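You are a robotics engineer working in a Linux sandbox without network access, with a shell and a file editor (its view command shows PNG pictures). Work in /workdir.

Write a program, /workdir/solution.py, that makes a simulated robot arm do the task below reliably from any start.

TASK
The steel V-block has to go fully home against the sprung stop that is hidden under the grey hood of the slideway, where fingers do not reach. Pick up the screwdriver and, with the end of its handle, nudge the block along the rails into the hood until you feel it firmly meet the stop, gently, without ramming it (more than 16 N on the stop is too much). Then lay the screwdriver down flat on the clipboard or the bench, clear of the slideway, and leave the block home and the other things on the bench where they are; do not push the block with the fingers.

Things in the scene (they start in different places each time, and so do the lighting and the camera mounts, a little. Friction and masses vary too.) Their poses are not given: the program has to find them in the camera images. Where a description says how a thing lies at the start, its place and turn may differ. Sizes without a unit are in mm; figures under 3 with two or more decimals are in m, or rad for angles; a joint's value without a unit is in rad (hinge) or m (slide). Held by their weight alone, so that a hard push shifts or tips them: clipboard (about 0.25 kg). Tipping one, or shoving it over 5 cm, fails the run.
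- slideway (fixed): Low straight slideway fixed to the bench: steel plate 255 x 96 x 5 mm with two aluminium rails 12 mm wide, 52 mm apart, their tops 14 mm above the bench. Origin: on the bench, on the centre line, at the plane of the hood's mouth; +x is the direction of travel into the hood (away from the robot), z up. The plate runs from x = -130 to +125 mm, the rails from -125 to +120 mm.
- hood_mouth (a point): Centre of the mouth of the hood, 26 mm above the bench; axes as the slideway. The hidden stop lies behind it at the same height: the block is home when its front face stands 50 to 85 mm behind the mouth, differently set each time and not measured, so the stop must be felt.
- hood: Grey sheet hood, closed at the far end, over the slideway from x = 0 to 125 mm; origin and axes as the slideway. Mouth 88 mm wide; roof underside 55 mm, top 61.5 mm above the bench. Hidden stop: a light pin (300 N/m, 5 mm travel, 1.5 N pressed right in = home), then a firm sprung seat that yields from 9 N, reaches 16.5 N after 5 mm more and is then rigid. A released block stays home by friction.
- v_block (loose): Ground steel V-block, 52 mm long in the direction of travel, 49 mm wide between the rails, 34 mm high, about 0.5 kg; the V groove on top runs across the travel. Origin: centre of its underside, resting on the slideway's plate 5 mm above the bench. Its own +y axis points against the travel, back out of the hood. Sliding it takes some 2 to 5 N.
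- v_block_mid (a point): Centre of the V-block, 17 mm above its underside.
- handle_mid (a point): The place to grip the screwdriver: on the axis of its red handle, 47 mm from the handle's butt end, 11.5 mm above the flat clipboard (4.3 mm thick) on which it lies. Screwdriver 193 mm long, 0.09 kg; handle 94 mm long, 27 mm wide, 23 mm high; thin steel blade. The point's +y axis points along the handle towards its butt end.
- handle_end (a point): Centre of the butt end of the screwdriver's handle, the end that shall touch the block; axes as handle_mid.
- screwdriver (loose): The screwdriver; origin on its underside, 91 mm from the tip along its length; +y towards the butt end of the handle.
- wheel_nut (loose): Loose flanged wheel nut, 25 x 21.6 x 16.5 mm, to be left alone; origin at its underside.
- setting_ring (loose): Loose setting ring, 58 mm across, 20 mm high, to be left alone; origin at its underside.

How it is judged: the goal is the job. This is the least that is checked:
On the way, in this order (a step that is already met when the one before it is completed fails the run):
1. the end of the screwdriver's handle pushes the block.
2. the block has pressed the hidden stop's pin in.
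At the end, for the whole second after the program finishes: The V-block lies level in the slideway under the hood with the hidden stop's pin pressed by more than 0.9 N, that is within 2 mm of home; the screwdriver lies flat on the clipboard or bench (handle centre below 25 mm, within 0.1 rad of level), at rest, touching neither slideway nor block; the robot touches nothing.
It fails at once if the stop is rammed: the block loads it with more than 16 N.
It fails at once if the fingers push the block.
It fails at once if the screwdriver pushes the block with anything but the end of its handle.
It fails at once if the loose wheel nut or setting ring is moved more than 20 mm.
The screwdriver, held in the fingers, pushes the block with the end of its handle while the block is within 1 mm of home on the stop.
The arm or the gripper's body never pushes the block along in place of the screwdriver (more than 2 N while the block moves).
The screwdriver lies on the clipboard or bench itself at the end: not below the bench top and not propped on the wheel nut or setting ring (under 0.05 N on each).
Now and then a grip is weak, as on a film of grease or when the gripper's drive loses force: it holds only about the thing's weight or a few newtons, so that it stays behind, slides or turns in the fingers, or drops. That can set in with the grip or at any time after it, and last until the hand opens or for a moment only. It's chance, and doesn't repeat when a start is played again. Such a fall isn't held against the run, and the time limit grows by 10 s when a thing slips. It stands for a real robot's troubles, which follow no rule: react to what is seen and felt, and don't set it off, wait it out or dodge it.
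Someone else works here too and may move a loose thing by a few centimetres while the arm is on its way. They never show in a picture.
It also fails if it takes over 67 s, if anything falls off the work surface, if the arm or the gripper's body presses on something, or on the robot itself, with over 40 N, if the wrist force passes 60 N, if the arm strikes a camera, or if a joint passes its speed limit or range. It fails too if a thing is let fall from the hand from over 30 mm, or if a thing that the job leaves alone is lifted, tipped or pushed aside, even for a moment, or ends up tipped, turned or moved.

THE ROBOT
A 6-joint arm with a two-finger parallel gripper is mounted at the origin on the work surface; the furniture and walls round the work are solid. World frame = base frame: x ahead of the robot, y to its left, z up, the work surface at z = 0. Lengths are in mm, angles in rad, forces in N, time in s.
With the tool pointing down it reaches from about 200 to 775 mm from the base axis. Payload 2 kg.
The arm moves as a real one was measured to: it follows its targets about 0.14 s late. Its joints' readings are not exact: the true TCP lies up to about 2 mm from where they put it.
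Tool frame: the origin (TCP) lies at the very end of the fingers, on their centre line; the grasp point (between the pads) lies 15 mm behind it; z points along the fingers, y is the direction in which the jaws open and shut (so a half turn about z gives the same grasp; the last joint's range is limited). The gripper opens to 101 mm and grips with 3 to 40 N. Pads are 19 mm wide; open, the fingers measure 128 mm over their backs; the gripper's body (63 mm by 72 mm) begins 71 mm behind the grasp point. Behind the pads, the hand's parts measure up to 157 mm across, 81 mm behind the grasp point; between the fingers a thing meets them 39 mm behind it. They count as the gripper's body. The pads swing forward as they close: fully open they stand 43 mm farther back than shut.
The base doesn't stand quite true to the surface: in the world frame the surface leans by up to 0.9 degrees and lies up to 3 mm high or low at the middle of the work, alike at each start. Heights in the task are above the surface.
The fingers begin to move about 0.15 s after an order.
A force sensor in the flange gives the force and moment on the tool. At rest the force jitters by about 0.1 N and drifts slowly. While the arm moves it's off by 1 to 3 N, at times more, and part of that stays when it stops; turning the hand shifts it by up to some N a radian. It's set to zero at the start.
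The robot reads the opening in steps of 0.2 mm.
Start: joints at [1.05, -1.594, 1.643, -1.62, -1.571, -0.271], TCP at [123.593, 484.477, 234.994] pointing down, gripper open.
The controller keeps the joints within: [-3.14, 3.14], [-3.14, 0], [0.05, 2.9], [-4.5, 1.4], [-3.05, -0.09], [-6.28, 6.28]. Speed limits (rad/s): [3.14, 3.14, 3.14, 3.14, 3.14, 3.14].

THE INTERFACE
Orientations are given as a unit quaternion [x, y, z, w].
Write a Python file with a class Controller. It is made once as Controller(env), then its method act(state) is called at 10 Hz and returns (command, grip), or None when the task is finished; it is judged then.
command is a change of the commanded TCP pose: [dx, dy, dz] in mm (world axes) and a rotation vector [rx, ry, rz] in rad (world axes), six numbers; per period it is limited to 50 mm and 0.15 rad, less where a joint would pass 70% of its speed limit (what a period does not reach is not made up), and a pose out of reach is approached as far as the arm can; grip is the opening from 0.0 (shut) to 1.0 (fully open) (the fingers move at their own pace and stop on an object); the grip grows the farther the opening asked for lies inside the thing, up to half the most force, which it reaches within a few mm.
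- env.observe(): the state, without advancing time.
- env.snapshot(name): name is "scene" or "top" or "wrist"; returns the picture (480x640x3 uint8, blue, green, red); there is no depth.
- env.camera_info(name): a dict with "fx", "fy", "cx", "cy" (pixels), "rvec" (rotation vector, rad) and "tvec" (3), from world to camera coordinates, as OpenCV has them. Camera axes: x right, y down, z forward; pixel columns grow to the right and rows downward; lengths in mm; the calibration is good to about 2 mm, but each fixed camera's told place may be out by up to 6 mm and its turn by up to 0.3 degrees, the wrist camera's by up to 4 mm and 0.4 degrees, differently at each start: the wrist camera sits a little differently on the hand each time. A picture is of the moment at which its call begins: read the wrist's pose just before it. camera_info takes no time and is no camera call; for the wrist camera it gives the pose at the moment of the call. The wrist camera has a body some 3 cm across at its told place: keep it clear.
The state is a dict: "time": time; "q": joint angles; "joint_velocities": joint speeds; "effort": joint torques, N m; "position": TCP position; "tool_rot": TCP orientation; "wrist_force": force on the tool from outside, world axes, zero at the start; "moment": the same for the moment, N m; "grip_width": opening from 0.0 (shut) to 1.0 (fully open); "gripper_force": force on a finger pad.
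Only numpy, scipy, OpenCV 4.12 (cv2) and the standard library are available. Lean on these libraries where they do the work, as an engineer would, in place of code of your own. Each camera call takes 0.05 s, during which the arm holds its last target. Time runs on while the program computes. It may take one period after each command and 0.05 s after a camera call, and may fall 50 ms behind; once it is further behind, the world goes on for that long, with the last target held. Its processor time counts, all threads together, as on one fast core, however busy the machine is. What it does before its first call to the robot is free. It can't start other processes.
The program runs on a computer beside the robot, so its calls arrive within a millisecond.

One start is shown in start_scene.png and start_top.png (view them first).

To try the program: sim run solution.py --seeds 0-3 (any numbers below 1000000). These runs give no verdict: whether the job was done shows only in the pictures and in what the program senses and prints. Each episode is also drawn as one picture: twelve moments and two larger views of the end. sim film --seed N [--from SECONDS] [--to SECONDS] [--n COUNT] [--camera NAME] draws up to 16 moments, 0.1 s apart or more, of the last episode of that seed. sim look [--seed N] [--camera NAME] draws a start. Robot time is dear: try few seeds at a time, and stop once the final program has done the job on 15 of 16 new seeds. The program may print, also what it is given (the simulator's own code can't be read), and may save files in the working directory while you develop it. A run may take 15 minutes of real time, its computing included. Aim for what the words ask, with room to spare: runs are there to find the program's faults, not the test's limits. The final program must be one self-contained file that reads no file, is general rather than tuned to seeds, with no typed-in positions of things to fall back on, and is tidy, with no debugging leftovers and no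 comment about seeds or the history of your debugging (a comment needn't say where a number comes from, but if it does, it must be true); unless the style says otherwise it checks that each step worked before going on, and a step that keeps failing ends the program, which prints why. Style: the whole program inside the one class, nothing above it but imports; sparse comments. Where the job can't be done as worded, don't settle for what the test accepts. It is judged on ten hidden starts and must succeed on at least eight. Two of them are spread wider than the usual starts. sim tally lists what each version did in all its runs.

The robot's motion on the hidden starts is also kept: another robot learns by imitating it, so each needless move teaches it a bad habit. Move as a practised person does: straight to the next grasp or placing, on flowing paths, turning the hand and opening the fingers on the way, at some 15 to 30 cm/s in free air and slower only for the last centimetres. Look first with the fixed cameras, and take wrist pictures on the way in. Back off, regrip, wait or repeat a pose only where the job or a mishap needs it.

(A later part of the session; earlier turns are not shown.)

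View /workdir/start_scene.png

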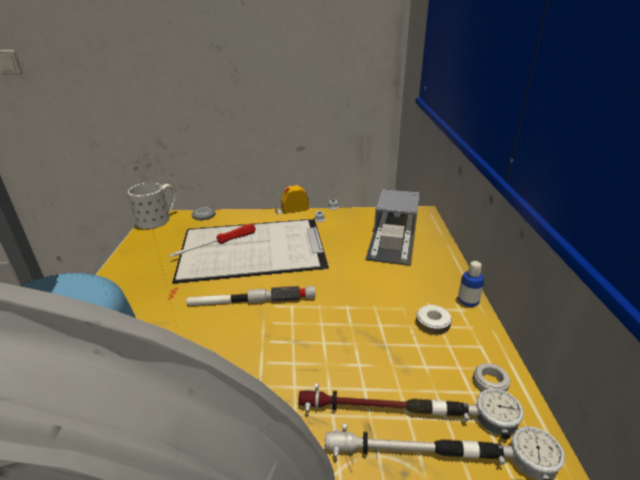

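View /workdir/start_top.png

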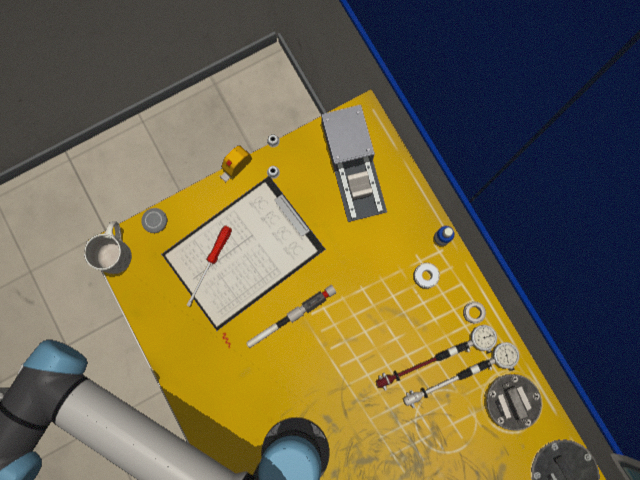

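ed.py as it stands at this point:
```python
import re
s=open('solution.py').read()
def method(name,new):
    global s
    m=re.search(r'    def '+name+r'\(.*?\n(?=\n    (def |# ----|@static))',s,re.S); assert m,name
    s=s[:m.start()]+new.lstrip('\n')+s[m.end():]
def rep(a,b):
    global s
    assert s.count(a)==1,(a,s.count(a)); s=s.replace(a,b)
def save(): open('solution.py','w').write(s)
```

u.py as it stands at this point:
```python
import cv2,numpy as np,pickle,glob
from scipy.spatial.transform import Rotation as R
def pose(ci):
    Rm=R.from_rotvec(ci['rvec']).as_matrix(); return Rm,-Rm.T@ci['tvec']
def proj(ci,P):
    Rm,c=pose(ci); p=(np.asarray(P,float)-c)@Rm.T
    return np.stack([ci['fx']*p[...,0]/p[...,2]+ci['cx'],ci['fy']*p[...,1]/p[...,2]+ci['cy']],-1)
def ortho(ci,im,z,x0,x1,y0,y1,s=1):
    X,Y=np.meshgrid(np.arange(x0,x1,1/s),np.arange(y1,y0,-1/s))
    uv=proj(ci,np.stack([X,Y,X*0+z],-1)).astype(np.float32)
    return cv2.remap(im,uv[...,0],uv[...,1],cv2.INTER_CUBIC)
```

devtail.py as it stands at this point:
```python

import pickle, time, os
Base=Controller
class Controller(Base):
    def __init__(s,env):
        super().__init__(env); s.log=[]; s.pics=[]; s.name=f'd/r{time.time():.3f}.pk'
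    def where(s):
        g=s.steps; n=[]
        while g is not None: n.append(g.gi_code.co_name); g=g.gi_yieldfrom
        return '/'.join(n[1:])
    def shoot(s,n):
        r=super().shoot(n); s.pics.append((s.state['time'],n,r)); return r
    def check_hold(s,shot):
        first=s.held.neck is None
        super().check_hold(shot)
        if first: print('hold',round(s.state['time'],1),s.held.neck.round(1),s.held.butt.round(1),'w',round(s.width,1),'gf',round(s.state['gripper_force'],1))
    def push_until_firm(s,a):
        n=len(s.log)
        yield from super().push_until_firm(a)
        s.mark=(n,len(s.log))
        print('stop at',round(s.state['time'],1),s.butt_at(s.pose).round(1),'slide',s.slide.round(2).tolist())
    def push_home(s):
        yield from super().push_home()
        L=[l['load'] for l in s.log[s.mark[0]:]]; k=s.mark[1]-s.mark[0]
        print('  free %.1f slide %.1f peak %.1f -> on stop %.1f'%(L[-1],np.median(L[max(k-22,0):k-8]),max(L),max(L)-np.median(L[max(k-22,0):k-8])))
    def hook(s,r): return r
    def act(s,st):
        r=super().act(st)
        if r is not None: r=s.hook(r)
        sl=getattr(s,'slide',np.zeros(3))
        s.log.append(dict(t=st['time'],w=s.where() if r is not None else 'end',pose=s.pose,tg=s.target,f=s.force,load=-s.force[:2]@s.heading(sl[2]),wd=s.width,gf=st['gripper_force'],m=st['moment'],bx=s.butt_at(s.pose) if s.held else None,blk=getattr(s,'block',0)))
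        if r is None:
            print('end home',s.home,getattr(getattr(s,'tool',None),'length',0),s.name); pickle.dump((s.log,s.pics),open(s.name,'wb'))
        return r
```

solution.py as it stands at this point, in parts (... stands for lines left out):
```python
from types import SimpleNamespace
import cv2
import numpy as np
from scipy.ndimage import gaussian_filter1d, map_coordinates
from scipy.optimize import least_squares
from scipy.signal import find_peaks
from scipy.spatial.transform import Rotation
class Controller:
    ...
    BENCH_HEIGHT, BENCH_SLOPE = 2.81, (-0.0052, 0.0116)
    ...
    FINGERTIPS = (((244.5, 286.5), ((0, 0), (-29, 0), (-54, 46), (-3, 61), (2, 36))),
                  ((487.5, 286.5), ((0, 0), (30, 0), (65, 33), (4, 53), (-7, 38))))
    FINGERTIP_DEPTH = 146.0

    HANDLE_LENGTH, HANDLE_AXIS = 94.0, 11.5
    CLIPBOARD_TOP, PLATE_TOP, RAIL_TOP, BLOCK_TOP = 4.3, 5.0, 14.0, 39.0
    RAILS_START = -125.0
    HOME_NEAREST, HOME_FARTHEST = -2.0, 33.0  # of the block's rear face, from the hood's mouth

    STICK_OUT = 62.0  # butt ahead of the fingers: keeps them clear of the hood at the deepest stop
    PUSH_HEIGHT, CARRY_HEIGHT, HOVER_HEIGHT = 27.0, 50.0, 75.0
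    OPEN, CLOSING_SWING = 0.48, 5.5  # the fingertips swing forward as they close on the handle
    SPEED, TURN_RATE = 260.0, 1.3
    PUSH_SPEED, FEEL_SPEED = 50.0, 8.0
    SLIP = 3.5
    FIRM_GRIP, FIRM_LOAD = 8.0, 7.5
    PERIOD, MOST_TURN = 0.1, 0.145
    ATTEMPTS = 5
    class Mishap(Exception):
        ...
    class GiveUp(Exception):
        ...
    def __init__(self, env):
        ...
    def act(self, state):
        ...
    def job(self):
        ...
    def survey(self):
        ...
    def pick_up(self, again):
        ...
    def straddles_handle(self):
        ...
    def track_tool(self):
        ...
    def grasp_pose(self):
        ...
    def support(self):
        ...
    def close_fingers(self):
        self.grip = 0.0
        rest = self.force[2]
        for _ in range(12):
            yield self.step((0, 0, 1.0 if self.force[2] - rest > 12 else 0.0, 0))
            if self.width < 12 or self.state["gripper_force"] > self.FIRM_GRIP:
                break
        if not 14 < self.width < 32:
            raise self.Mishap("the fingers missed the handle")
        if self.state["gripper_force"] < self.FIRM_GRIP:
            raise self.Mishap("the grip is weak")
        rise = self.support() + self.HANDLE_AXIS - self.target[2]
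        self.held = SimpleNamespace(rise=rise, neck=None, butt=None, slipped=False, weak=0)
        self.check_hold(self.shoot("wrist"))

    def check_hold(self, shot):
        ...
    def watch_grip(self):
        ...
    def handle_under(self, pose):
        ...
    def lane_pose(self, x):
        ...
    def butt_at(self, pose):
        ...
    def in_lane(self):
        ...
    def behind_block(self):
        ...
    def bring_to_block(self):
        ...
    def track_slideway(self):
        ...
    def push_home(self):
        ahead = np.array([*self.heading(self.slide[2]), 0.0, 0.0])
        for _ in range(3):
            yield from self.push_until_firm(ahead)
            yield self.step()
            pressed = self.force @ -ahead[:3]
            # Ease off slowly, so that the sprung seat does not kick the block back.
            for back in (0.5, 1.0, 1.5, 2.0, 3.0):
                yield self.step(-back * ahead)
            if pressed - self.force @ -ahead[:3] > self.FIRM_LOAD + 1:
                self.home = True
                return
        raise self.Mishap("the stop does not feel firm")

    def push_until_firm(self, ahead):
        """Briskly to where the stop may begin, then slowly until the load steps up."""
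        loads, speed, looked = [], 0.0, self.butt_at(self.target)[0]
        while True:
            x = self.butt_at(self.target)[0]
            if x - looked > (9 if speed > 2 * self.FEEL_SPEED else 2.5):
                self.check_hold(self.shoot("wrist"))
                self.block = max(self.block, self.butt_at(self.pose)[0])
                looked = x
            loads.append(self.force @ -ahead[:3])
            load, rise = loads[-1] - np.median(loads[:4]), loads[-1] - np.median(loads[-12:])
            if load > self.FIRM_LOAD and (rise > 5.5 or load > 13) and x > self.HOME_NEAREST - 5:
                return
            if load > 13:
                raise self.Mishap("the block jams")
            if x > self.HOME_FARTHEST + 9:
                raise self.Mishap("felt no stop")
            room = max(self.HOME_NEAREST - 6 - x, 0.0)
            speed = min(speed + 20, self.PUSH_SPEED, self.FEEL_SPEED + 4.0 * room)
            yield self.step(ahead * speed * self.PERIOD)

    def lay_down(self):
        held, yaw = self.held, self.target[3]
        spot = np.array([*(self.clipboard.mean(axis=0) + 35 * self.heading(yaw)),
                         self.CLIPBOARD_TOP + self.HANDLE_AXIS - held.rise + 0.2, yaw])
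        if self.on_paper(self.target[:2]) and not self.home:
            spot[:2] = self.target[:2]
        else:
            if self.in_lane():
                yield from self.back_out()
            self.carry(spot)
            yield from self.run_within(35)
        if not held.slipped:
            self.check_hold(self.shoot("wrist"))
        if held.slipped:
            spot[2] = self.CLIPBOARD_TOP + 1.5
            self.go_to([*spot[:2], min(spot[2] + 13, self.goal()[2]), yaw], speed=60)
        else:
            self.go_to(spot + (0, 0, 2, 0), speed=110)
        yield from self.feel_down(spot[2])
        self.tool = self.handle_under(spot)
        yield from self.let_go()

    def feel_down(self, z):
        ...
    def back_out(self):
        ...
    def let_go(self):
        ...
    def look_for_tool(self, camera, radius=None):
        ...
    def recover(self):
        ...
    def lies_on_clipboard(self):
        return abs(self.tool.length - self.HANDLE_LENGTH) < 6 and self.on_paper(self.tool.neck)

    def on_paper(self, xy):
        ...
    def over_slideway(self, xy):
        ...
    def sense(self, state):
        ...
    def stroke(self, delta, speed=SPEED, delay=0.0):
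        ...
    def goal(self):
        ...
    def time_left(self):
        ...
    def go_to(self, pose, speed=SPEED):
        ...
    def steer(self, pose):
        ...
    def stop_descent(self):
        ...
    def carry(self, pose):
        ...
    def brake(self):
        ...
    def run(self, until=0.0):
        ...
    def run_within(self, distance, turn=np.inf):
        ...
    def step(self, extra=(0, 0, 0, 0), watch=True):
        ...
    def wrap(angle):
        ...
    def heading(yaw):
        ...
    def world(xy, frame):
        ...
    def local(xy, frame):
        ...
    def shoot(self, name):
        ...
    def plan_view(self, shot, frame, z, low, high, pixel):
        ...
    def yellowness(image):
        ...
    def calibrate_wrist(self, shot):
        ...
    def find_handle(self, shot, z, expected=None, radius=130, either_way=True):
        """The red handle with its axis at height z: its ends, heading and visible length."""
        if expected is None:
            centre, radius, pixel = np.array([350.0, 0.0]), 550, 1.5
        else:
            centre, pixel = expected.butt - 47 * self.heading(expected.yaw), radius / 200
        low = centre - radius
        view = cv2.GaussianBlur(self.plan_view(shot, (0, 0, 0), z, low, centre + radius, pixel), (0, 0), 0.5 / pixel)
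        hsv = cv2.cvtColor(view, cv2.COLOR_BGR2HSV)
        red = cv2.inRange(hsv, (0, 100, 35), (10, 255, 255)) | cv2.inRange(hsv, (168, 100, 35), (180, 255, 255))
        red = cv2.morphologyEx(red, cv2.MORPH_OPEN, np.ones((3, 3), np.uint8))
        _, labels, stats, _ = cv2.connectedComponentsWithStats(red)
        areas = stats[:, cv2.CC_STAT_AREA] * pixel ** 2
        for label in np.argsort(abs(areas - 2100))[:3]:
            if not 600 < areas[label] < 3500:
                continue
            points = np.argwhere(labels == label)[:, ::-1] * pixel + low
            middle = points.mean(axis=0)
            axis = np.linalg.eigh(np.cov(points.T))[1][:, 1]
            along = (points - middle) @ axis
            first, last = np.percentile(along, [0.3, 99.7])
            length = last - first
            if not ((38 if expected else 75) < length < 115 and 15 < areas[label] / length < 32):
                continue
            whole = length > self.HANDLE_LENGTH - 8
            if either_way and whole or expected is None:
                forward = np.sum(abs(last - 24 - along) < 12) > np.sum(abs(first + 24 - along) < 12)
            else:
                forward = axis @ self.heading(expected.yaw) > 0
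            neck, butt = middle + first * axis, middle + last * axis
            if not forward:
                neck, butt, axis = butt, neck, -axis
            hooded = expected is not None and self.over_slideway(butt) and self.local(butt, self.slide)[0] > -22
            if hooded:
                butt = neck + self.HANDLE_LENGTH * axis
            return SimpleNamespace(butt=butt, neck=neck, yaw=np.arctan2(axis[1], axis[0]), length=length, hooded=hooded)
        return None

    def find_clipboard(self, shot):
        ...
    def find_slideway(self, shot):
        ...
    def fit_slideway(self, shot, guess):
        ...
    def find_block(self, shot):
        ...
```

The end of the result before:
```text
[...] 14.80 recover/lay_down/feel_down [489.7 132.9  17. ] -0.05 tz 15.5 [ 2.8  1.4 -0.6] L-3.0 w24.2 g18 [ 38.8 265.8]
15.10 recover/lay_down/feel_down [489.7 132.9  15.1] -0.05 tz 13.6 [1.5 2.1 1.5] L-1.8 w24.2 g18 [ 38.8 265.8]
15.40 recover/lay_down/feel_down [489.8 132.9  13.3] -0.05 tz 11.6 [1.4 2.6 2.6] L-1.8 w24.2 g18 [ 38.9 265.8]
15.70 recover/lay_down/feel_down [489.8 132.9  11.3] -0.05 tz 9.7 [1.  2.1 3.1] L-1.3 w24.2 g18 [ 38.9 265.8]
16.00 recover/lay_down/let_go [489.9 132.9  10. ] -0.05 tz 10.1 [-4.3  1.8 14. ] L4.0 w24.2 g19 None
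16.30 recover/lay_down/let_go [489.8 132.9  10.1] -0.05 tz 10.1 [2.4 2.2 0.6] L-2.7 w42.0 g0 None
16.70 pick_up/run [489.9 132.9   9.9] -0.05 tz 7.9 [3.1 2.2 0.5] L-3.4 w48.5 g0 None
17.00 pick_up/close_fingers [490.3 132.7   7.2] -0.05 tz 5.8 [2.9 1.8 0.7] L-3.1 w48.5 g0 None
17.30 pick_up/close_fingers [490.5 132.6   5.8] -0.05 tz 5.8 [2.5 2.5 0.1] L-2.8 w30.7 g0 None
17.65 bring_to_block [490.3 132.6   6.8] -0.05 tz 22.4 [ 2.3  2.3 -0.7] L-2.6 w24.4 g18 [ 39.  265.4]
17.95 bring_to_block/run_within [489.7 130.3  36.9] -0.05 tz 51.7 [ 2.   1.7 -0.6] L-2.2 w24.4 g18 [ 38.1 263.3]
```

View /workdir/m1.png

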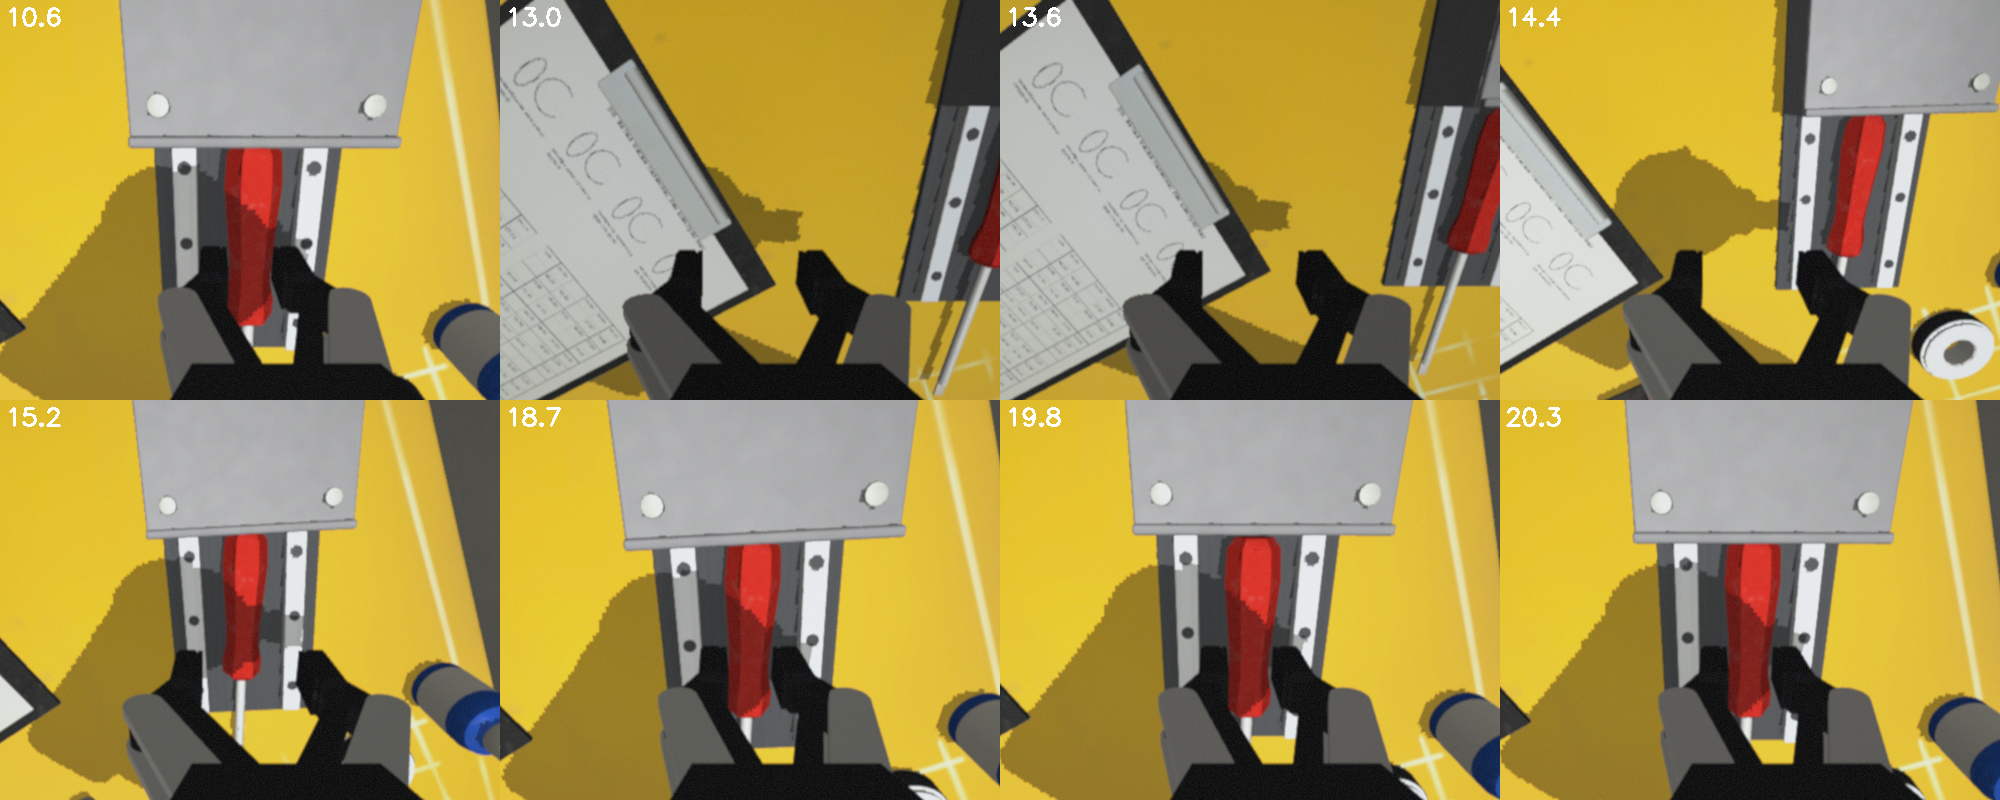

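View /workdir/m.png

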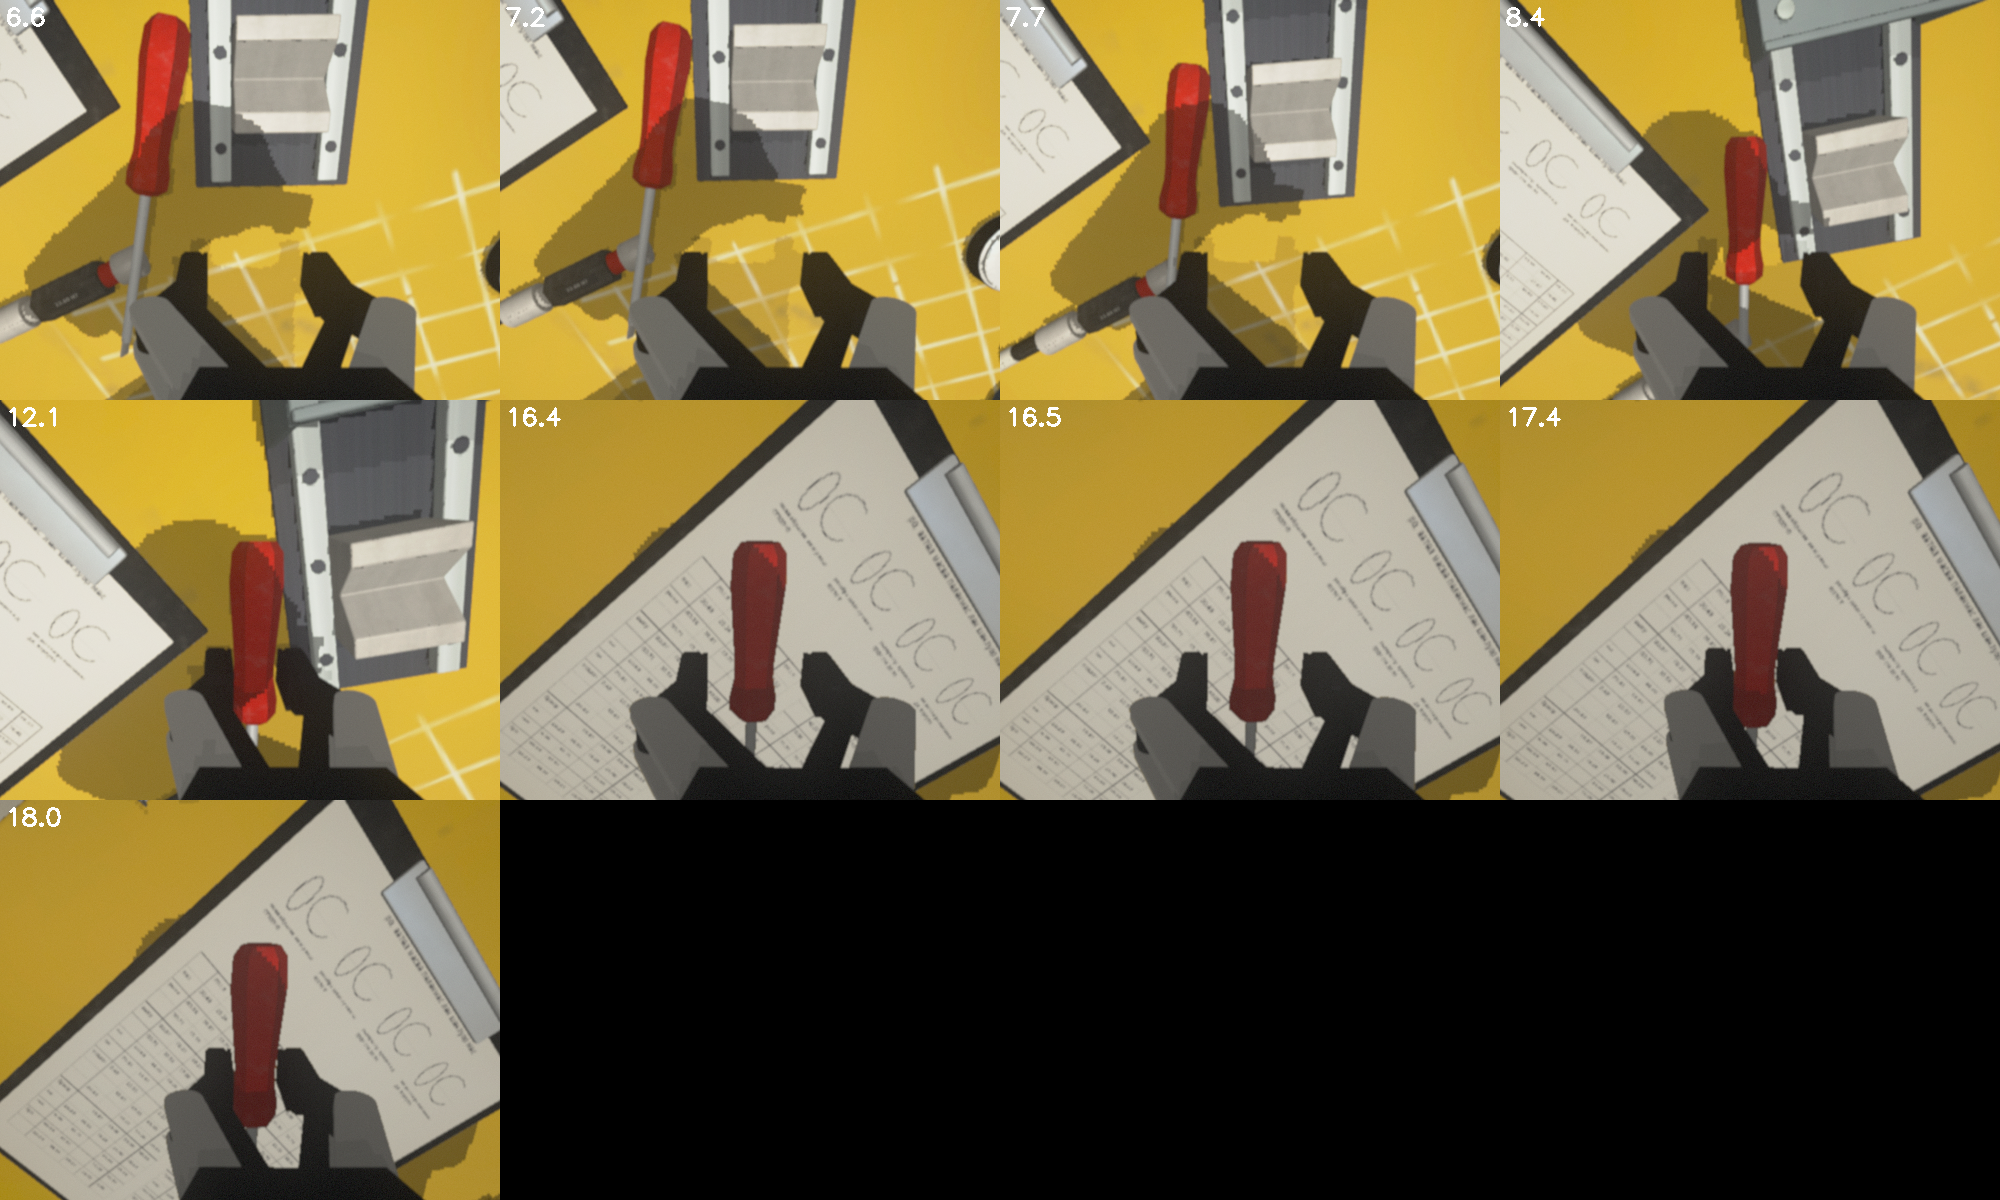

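```bash
cd /workdir; cat > e4.py <<'E'
import ed
from ed import method,rep
rep("8.0, 7.5","8.0, 8.5")
rep('''            if load > 13:
''','''            if min(loads[-2:]) - np.median(loads[:4]) > 13:
''')
rep('''        rest = self.force[2]
        for _ in range(12):
            yield self.step((0, 0, 1.0 if self.force[2] - rest > 12 else 0.0, 0))
            if self.width < 12 or self.state["gripper_force"] > self.FIRM_GRIP:
                break
''','''        rest = self.force[2]
        for _ in range(10):
            width = self.width
            yield self.step((0, 0, 1.0 if self.force[2] - rest > 12 else 0.0, 0))
            stopped = self.width < 32 and abs(self.width - width) < 0.5
            if stopped or self.width < 32 and self.state["gripper_force"] > self.FIRM_GRIP:
                break
''')
rep('''        spot = np.array([*(self.clipboard.mean(axis=0) + 35 * self.heading(yaw)),
                         self.CLIPBOARD_TOP + self.HANDLE_AXIS - held.rise + 0.2, yaw])''','''        spot = np.array([*self.clipboard.mean(axis=0), self.CLIPBOARD_TOP + self.HANDLE_AXIS - held.rise + 0.2, yaw])''')
rep('''        return abs(self.tool.length - self.HANDLE_LENGTH) < 6 and self.on_paper(self.tool.neck)''','''        tool = self.tool
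        return abs(tool.length - self.HANDLE_LENGTH) < 6 and self.on_paper(tool.neck) and self.on_paper(tool.butt)''')
ed.save()
E
python3 e4.py; mkdir -p L; for s in $(seq 100 159); do f=$(sim look --seed $s --camera top | awk '{print $2}'); mv $f L/$s.png; done
cat > off4.py <<'E'
from u import *
from solution import Controller
np.set_printoptions(precision=2,suppress=True,linewidth=170)
d=pickle.load(open(sorted(glob.glob('d/p*'))[0],'rb'))
class Env:
    def observe(s): return d['st']
    def camera_info(s,n): return d[n][0]
    def snapshot(s,n): return d[n][1] if n!='top' else im
o=[]
for f in sorted(glob.glob('L/*')):
    im=cv2.imread(f); c=Controller(Env()); c.sense(d['st'])
    try: c.survey()
    except Exception as e: print(f,'FAIL',repr(e)); continue
    s=c.shoot('top')
    v=c.plan_view(s,c.slide,15,(-330,-130),(30,110),2.)
    cv2.line(v,(int((c.block+330)/2),55),(int((c.block+330)/2),75),(0,0,255)); cv2.line(v,(int((c.block-211+330)/2),65),(int((c.block-18+330)/2),65),(255,0,0))
    cv2.circle(v,(int((c.block-80+330)/2),65),12,(255,0,0))
    h=c.plan_view(s,(*c.tool.butt,c.tool.yaw),15,(-200,-50),(160,50),2.)
    o.append(np.vstack([v[::-1],h[::-1]])); print(f[2:5],c.block,round(c.tool.length),len(c.clipboard),end=' | ')
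while len(o)%10: o.append(o[0]*0)
cv2.imwrite('m.png',np.vstack([np.hstack(o[i:i+10]) for i in range(0,len(o),10)]))
E
python3 off4.py
```

View /workdir/m.png

```text
100 -82.0 91 564 | 101 -89.0 92 530 | 102 -94.0 92 556 | 103 -72.0 91 533 | 104 -81.0 92 595 | 105 -66.0 91 554 | 106 -76.0 92 584 | 107 -64.0 90 534 | 108 -99.0 92 571 | 109 -75.0 92 593 | 110 -98.0 92 556 | 111 -72.0 92 603 | 112 -98.0 91 545 | 113 -88.0 90 548 | 114 -74.0 92 561 | 115 -62.0 91 562 | 116 -62.0 91 601 | 117 -102.0 91 540 | 118 -81.0 91 534 | 119 -69.0 91 555 | 120 -77.0 92 567 | 121 -87.0 91 550 | 122 -67.0 92 606 | 123 -93.0 92 568 | 124 -61.0 92 542 | 125 -93.0 90 560 | 126 -99.0 93 604 | 127 -62.0 92 585 | 128 -96.0 92 597 | 129 -67.0 91 605 | 130 -70.0 92 569 | 131 -97.0 91 529 | 132 -80.0 92 575 | 133 -69.0 89 556 | 134 -82.0 93 573 | 135 -93.0 91 538 | 136 -94.0 90 547 | 137 -90.0 91 583 | 138 -81.0 92 586 | 139 -62.0 91 554 | 140 -79.0 92 608 | 141 -95.0 93 577 | 142 -75.0 94 589 | 143 -86.0 91 540 | 144 -82.0 91 569 | 145 -63.0 90 563 | 146 -81.0 91 546 | 147 -89.0 93 581 | 148 -78.0 90 535 | 149 -97.0 92 549 | 150 -61.0 91 534 | 151 -90.0 91 605 | 152 -94.0 93 588 | 153 -96.0 93 576 | 154 -104.0 91 568 | 155 -69.0 93 593 | 156 -66.0 92 537 | 157 -65.0 90 567 | 158 -96.0 92 573 | 159 -72.0 90 515 |
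```

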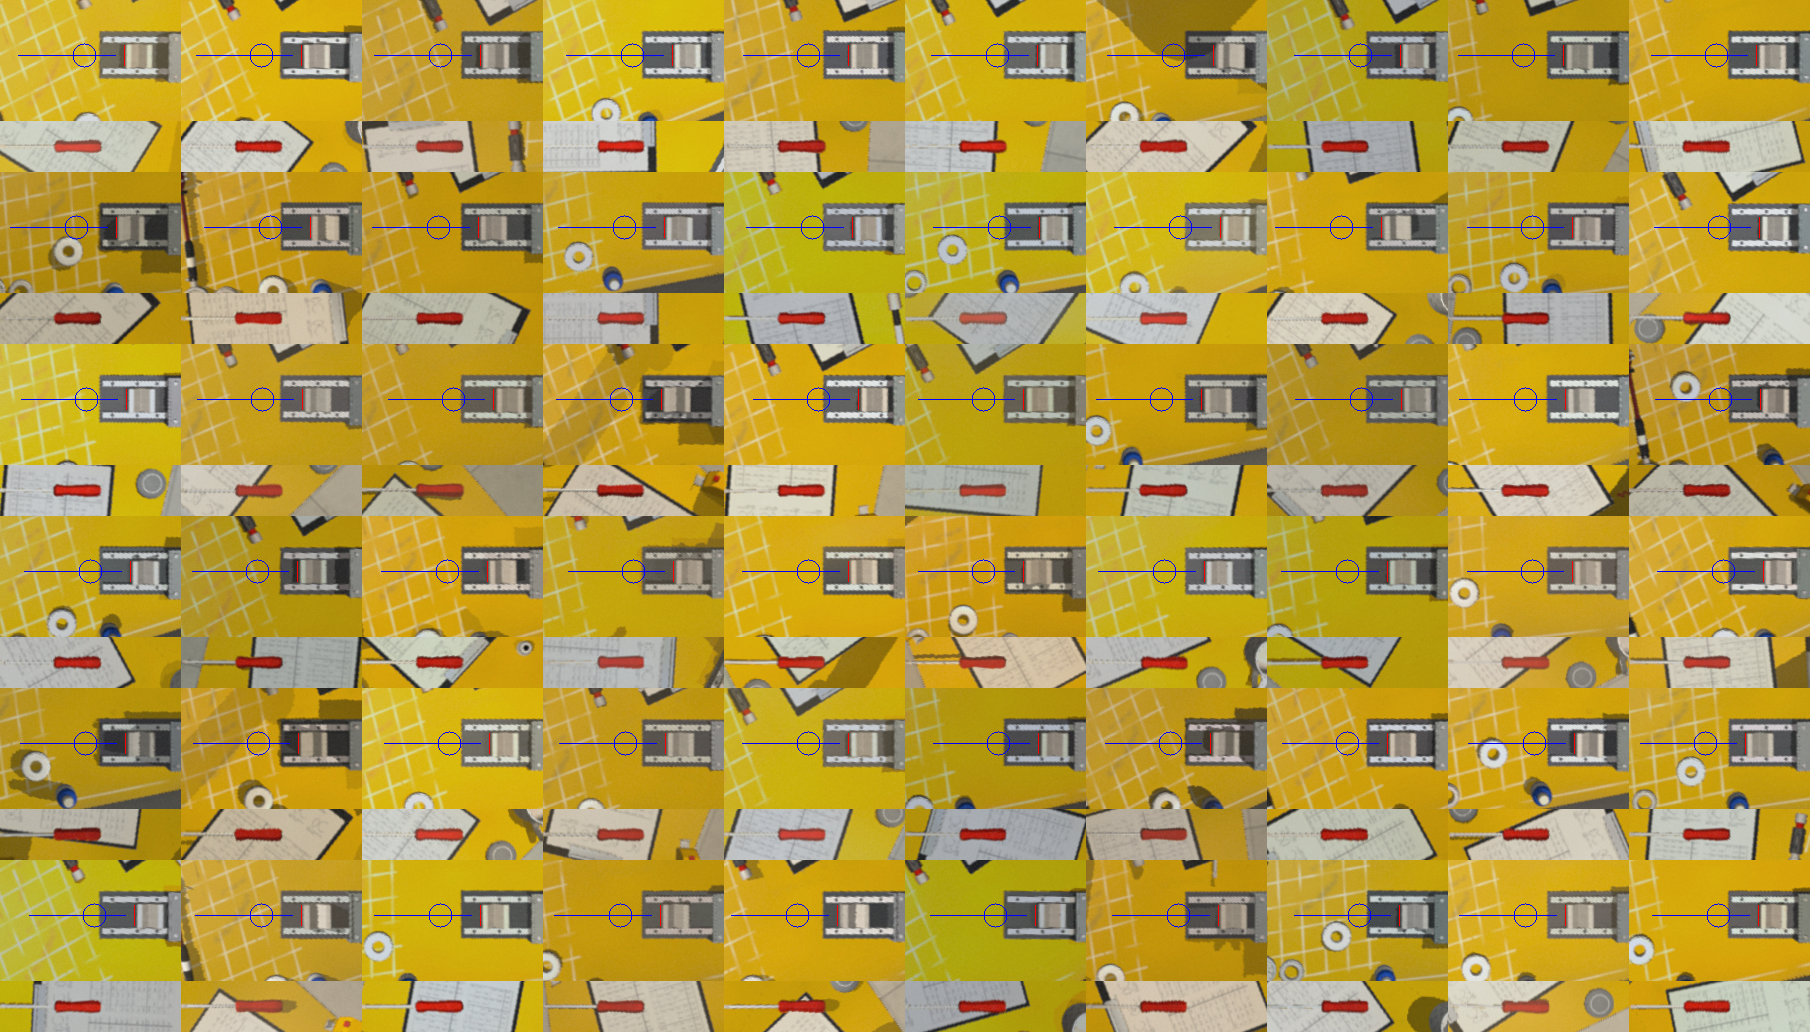

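```bash
cd /workdir; python3 - <<'E'
import ed
ed.rep('''    PUSH_HEIGHT, CARRY_HEIGHT, HOVER_HEIGHT = 27.0, 50.0, 75.0
''','''    PUSH_HEIGHT = 33.0  # of the handle's axis: its underside passes over the setting ring
    CARRY_HEIGHT, HOVER_HEIGHT = 50.0, 75.0
''')
ed.save()
s=open('devtail.py').read()
s=s.replace("            print('end home'","            s.shoot('top'); print('end home'")
s=s.replace("    def hook(s,r)","""    def steer(s,p):
        d=super().steer(p)
        if d>14: print('steer',round(s.state['time'],1),round(d),s.pose.round(0))
        return d
    def hook(s,r)""")
open('devtail.py','w').write(s)
E
rm d/r*; cat solution.py devtail.py > dev.py; sim run dev.py --seeds 110,129,103,122,148,119 | grep -v drawn
cat > ends.py <<'E'
from u import *
import sys
from solution import Controller
o=[]
for f in sorted(glob.glob('d/r*')):
    log,pics=pickle.load(open(f,'rb')); c=Controller(None)
    T=[p[2] for p in pics if p[1]=='top']; a,b=T[0].image,T[-1].image
    W=[p for p in pics if p[1]=='wrist']; ts=[l['t'] for l in log if 'push_until' in l['w']]
    w=[min(W,key=lambda p:abs(p[0]-t))[2].image for t in (ts[0]+.9,ts[-1],99)]
    mix=b.copy(); mix[...,1]=a[...,1]
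    o.append(np.hstack([mix[70:370,150:520]]+[cv2.resize(x[:400,150:570],(315,300)) for x in w]))
    cv2.putText(o[-1],f[-9:-3],(5,25),0,.7,(255,255,255),2)
for k in range(0,len(o),6): cv2.imwrite(f'e{k//6}.png',np.vstack(o[k:k+6]))
E
python3 ends.py
```

View /workdir/e0.png

```text
seed 110: ran (21.3 s, 0.25 s of it while the program computed)
  peaks (forces smoothed over 0.04 s; joint_speed as a share of its limit): {'wrist_N': 13.56, 'joint_speed': 0.6}
  printed:
    hold 4.4 [-34.6  -0.2] [62.1 -0.1] w 24.6 gf 16.6
    stop at 14.6 [20.2  0. ] slide [534.79, -173.87, 0.38]
      free 4.6 slide 6.7 peak 16.8 -> on stop 10.1
    end home True 94.72509249698282 d/r1799220540.863.pk
seed 129: ran (18.09 s, 0.09 s of it while the program computed)
  peaks (forces smoothed over 0.04 s; joint_speed as a share of its limit): {'wrist_N': 14.68, 'joint_speed': 0.26}
  printed:
    hold 3.7 [-33.6  -0.2] [62.5 -0. ] w 24.4 gf 16.7
    stop at 11.9 [12.6 -0. ] slide [506.7, -207.67, 0.21]
      free 1.7 slide 5.9 peak 16.8 -> on stop 10.8
    end home True 93.81437320562912 d/r1799220537.691.pk
seed 103: ran (32.52 s, 0.22 s of it while the program computed)
  peaks (forces smoothed over 0.04 s; joint_speed as a share of its limit): {'wrist_N': 29.07, 'joint_speed': 0.49}
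  printed:
    steer 2.6 14 [414. 104.  91.  -1.]
    hold 4.2 [-33.1  -0.3] [62.  -1.7] w 24.4 gf 16.5
    stop at 11.6 [11.6  0. ] slide [588.42, -182.9, 0.14]
      free 1.8 slide 5.3 peak 14.2 -> on stop 8.8
    hold 17.8 [-33.   -0.5] [62.3  0.7] w 24.4 gf 16.6
    hold 21.5 [-33.   -0.4] [62.4  0.4] w 24.4 gf 16.6
    hold 25.2 [-33.   -0.6] [62.3  0.8] w 24.4 gf 16.6
    hold 28.9 [-33.   -0.6] [62.3  0.7] w 24.4 gf 16.6
    Giving up: the screwdriver could not be laid down
    end home True 54.24745609054399 d/r1799220537.913.pk
seed 122: ran (17.44 s, 0.34 s of it while the program computed)
  peaks (forces smoothed over 0.04 s; joint_speed as a share of its limit): {'wrist_N': 14.38, 'joint_speed': 0.24}
  printed:
    hold 3.9 [-34.5  -0.6] [62.1 -0.2] w 24.4 gf 17.0
    stop at 11.4 [ 8.5 -0. ] slide [621.47, -143.66, 0.12]
      free 0.7 slide 4.7 peak 15.4 -> on stop 10.7
    end home True 94.561217370332 d/r1799220538.337.pk
seed 148: ran (18.82 s, 0.12 s of it while the program computed)
  peaks (forces smoothed over 0.04 s; joint_speed as a share of its limit): {'wrist_N': 14.22, 'joint_speed': 0.45}
  printed:
    hold 4.1 [-33.6  -0.5] [61.9  0.1] w 24.4 gf 16.9
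    stop at 12.7 [11.4 -0.1] slide [596.06, -194.57, 0.32]
      free 2.6 slide 4.5 peak 15.4 -> on stop 10.9
    end home True 94.19309345269237 d/r1799220609.704.pk
seed 119: ran (21.55 s, 0.05 s of it while the program computed)
  peaks (forces smoothed over 0.04 s; joint_speed as a share of its limit): {'wrist_N': 15.09, 'joint_speed': 0.55}
  printed:
    hold 4.4 [-34.1  -0.1] [62.3 -0.3] w 24.4 gf 16.9
    stop at 15.6 [33.7  0. ] slide [582.62, -99.73, 0.1]
      free 1.9 slide 6.7 peak 17.6 -> on stop 10.9
    end home True 94.11207134066403 d/r1799220620.213.pk
6 run
```

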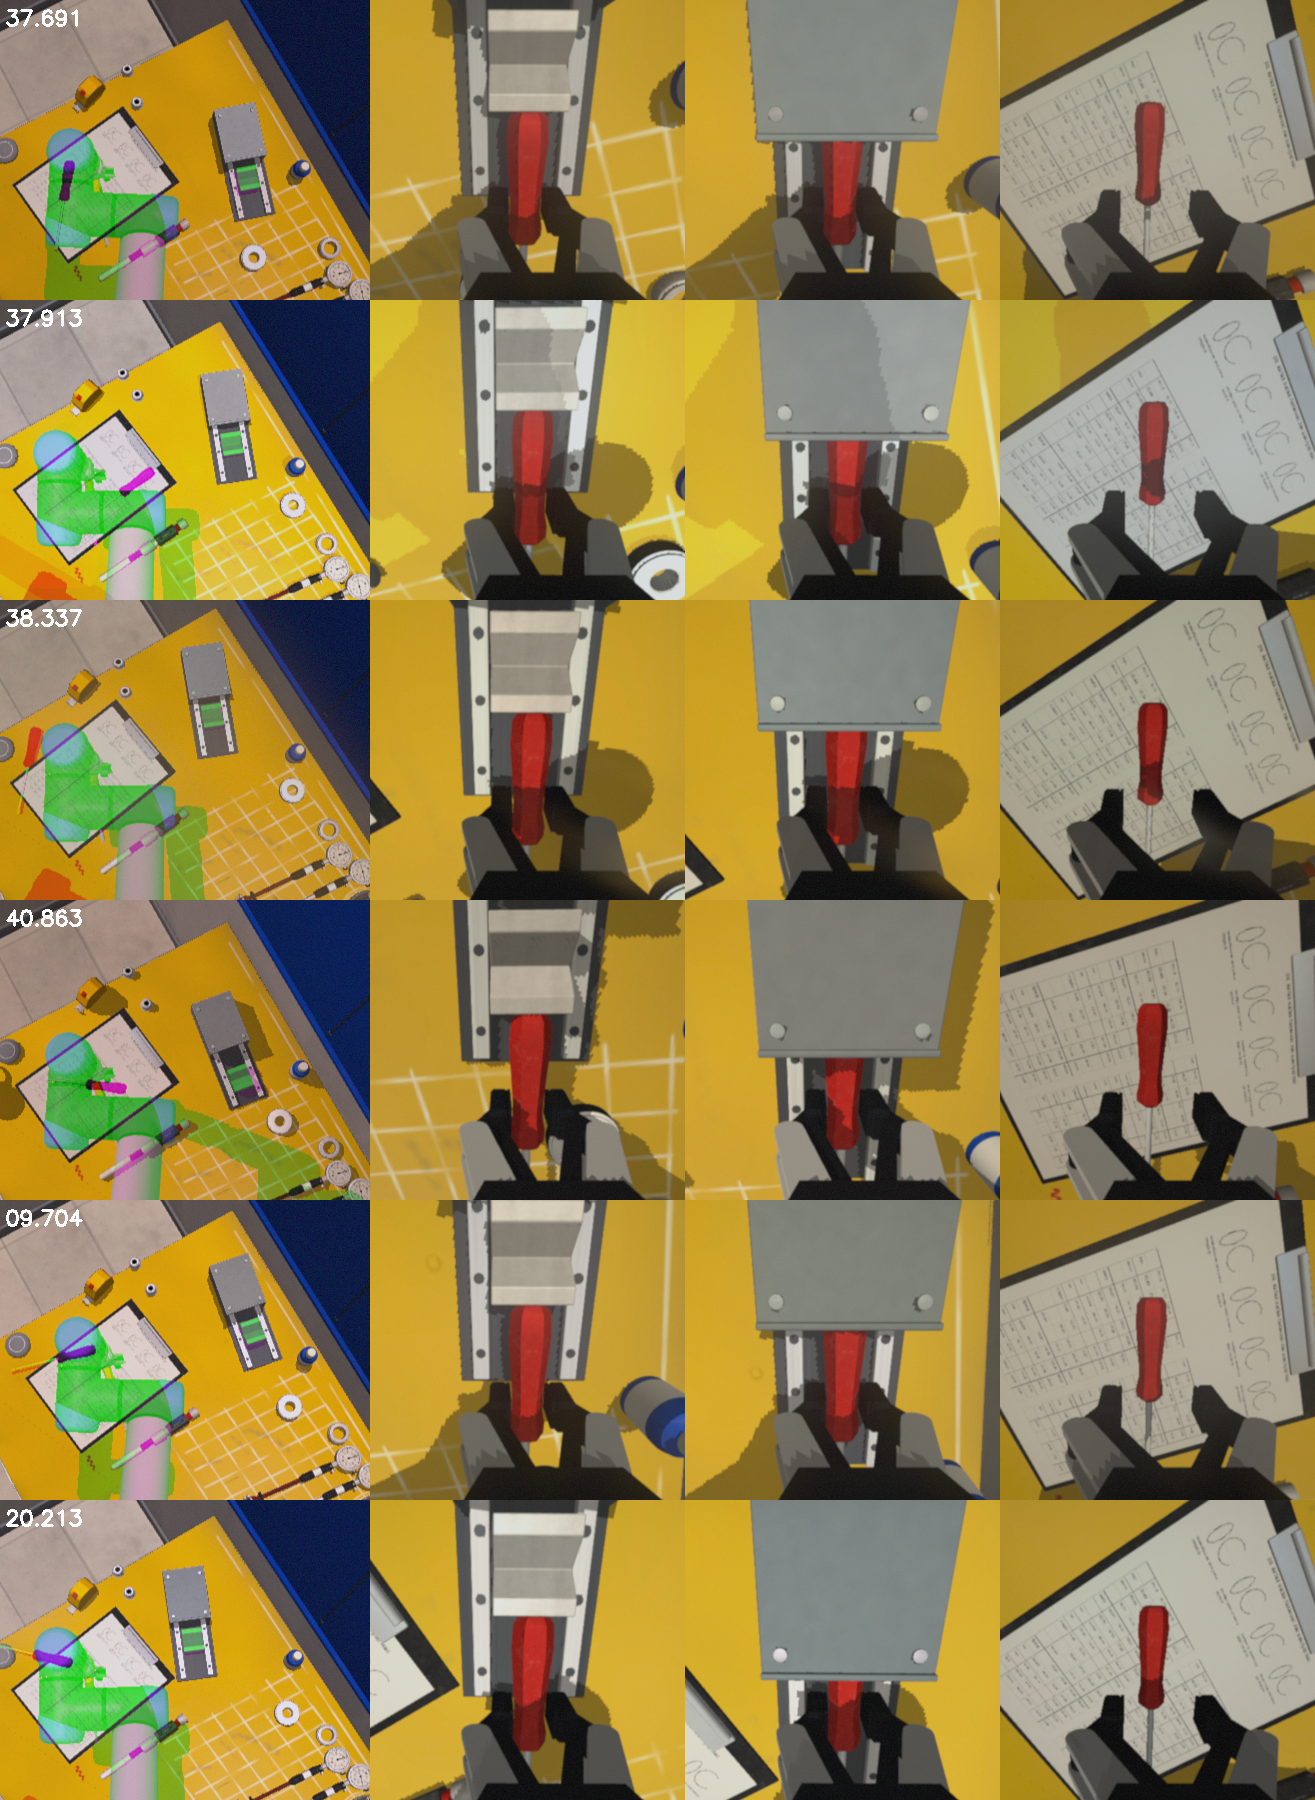

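```bash
cd /workdir; cat > off5.py <<'E'
from u import *
np.set_printoptions(precision=1,suppress=True,linewidth=200)
src=open('solution.py').read()
R_=[pickle.load(open(f,'rb')) for f in sorted(glob.glob('d/r*'))]
for S in (100,85,70,60,50):
    ns={}; exec(src.replace('(0, 100, 35)',f'(0, {S}, 35)').replace('(168, 100, 35)',f'(168, {S}, 35)'),ns); out=[]
    for log,pics in R_:
        c=ns['Controller'](None); c.slide=np.zeros(3); T=np.array([l['t'] for l in log]); N=[];L=[]
        for t,n,s in pics[2:]:
            if n!='wrist': continue
            l=log[np.searchsorted(T,t+1e-6)-1]
            if l['bx'] is not None:
                h=c.find_handle(s,s.pose[2]+10,c.handle_under(s.pose),70,False); N.append(c.local(h.neck,s.pose[[0,1,3]])[0] if h else 0)
            else:
                h=c.find_handle(s,15.8,c.handle_under(s.pose),220 if t>8 else 130); L.append(h.length if h else 0)
        out.append('n %.1f..%.1f L %.0f..%.0f'%(min(N),max(N),min(L),max(L)))
    print(S,' | '.join(out))
log,pics=R_[1]
im=pics[-2][2].image; hsv=cv2.cvtColor(cv2.GaussianBlur(im,(0,0),1),cv2.COLOR_BGR2HSV); print(hsv[140:280:10,355].tolist(),hsv[200,300:340:8].tolist())
for l in log:
    if np.linalg.norm(l['f'])>9: print(round(l['t'],1),l['w'],l['pose'],l['f'])
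E
python3 off5.py
```

```text
100 n -34.2..-33.5 L 94..94 | n -33.1..-32.4 L 40..76 | n -34.6..-34.2 L 93..95 | n -35.0..-34.4 L 94..95 | n -34.1..-33.6 L 94..95 | n -34.7..-33.8 L 93..94
85 n -34.2..-33.6 L 94..95 | n -33.3..-32.5 L 91..95 | n -34.7..-34.3 L 93..95 | n -35.2..-34.4 L 95..96 | n -34.3..-33.8 L 94..95 | n -34.8..-33.9 L 93..95
70 n -34.7..-33.6 L 95..96 | n -33.4..-32.4 L 93..95 | n -34.9..-34.4 L 94..95 | n -35.4..-34.6 L 95..96 | n -34.4..-33.8 L 95..96 | n -35.0..-34.0 L 93..95
60 n -38.0..-33.7 L 95..96 | n -33.5..-32.5 L 94..95 | n -35.0..-34.5 L 94..95 | n -35.5..-34.6 L 95..96 | n -34.6..-33.9 L 95..96 | n -35.1..-34.1 L 93..95
50 n -39.4..-33.7 L 95..96 | n -33.7..-32.5 L 94..95 | n -35.1..-34.6 L 94..96 | n -35.7..-34.7 L 95..97 | n -34.7..-34.0 L 95..96 | n -35.2..-34.1 L 94..95
[[1, 146, 147], [1, 149, 154], [1, 151, 154], [1, 150, 151], [2, 150, 156], [1, 154, 152], [1, 154, 152], [1, 146, 141], [1, 98, 94], [2, 100, 94], [2, 103, 94], [1, 100, 94], [1, 119, 107], [1, 153, 148]] [[66, 7, 181], [70, 4, 175], [53, 6, 182], [60, 4, 176], [60, 4, 179]]
4.2 bring_to_block [446.3  44.5   6.1  -0.9] [-5.6  0.3  8.1]
11.6 push_home/push_home [ 538.3 -188.4   22.5    0.1] [-11.9  -2.5  -0.4]
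11.7 push_home/push_home [ 538.5 -188.4   22.4    0.1] [-13.9  -3.   -0.3]
11.8 push_home/push_home [ 538.4 -188.4   22.3    0.1] [-13.5  -3.3   0.1]
11.9 push_home/push_home [ 538.3 -188.4   22.4    0.1] [-11.5  -3.1  -0.4]
15.2 lay_down/feel_down [450.4 144.1   8.4   0.1] [-13.4  -3.6  23.9]
15.3 lay_down/let_go [450.5 144.    8.1   0.1] [-14.9  -4.4  25.6]
15.4 lay_down/let_go [450.5 144.1   8.4   0.1] [-7.2 -3.4  8.8]
17.8 lay_down/feel_down [450.6 143.7   6.    0.1] [-5.1 -1.9  7.8]
25.2 lay_down/feel_down [450.5 145.1   6.1   0.1] [-5.  -2.2  8.1]
25.4 lay_down/feel_down [450.5 145.1   6.1   0.1] [-4.7 -1.8  7.5]
28.9 lay_down/feel_down [450.4 145.2   6.1   0.1] [-4.7 -2.6  7.8]
```

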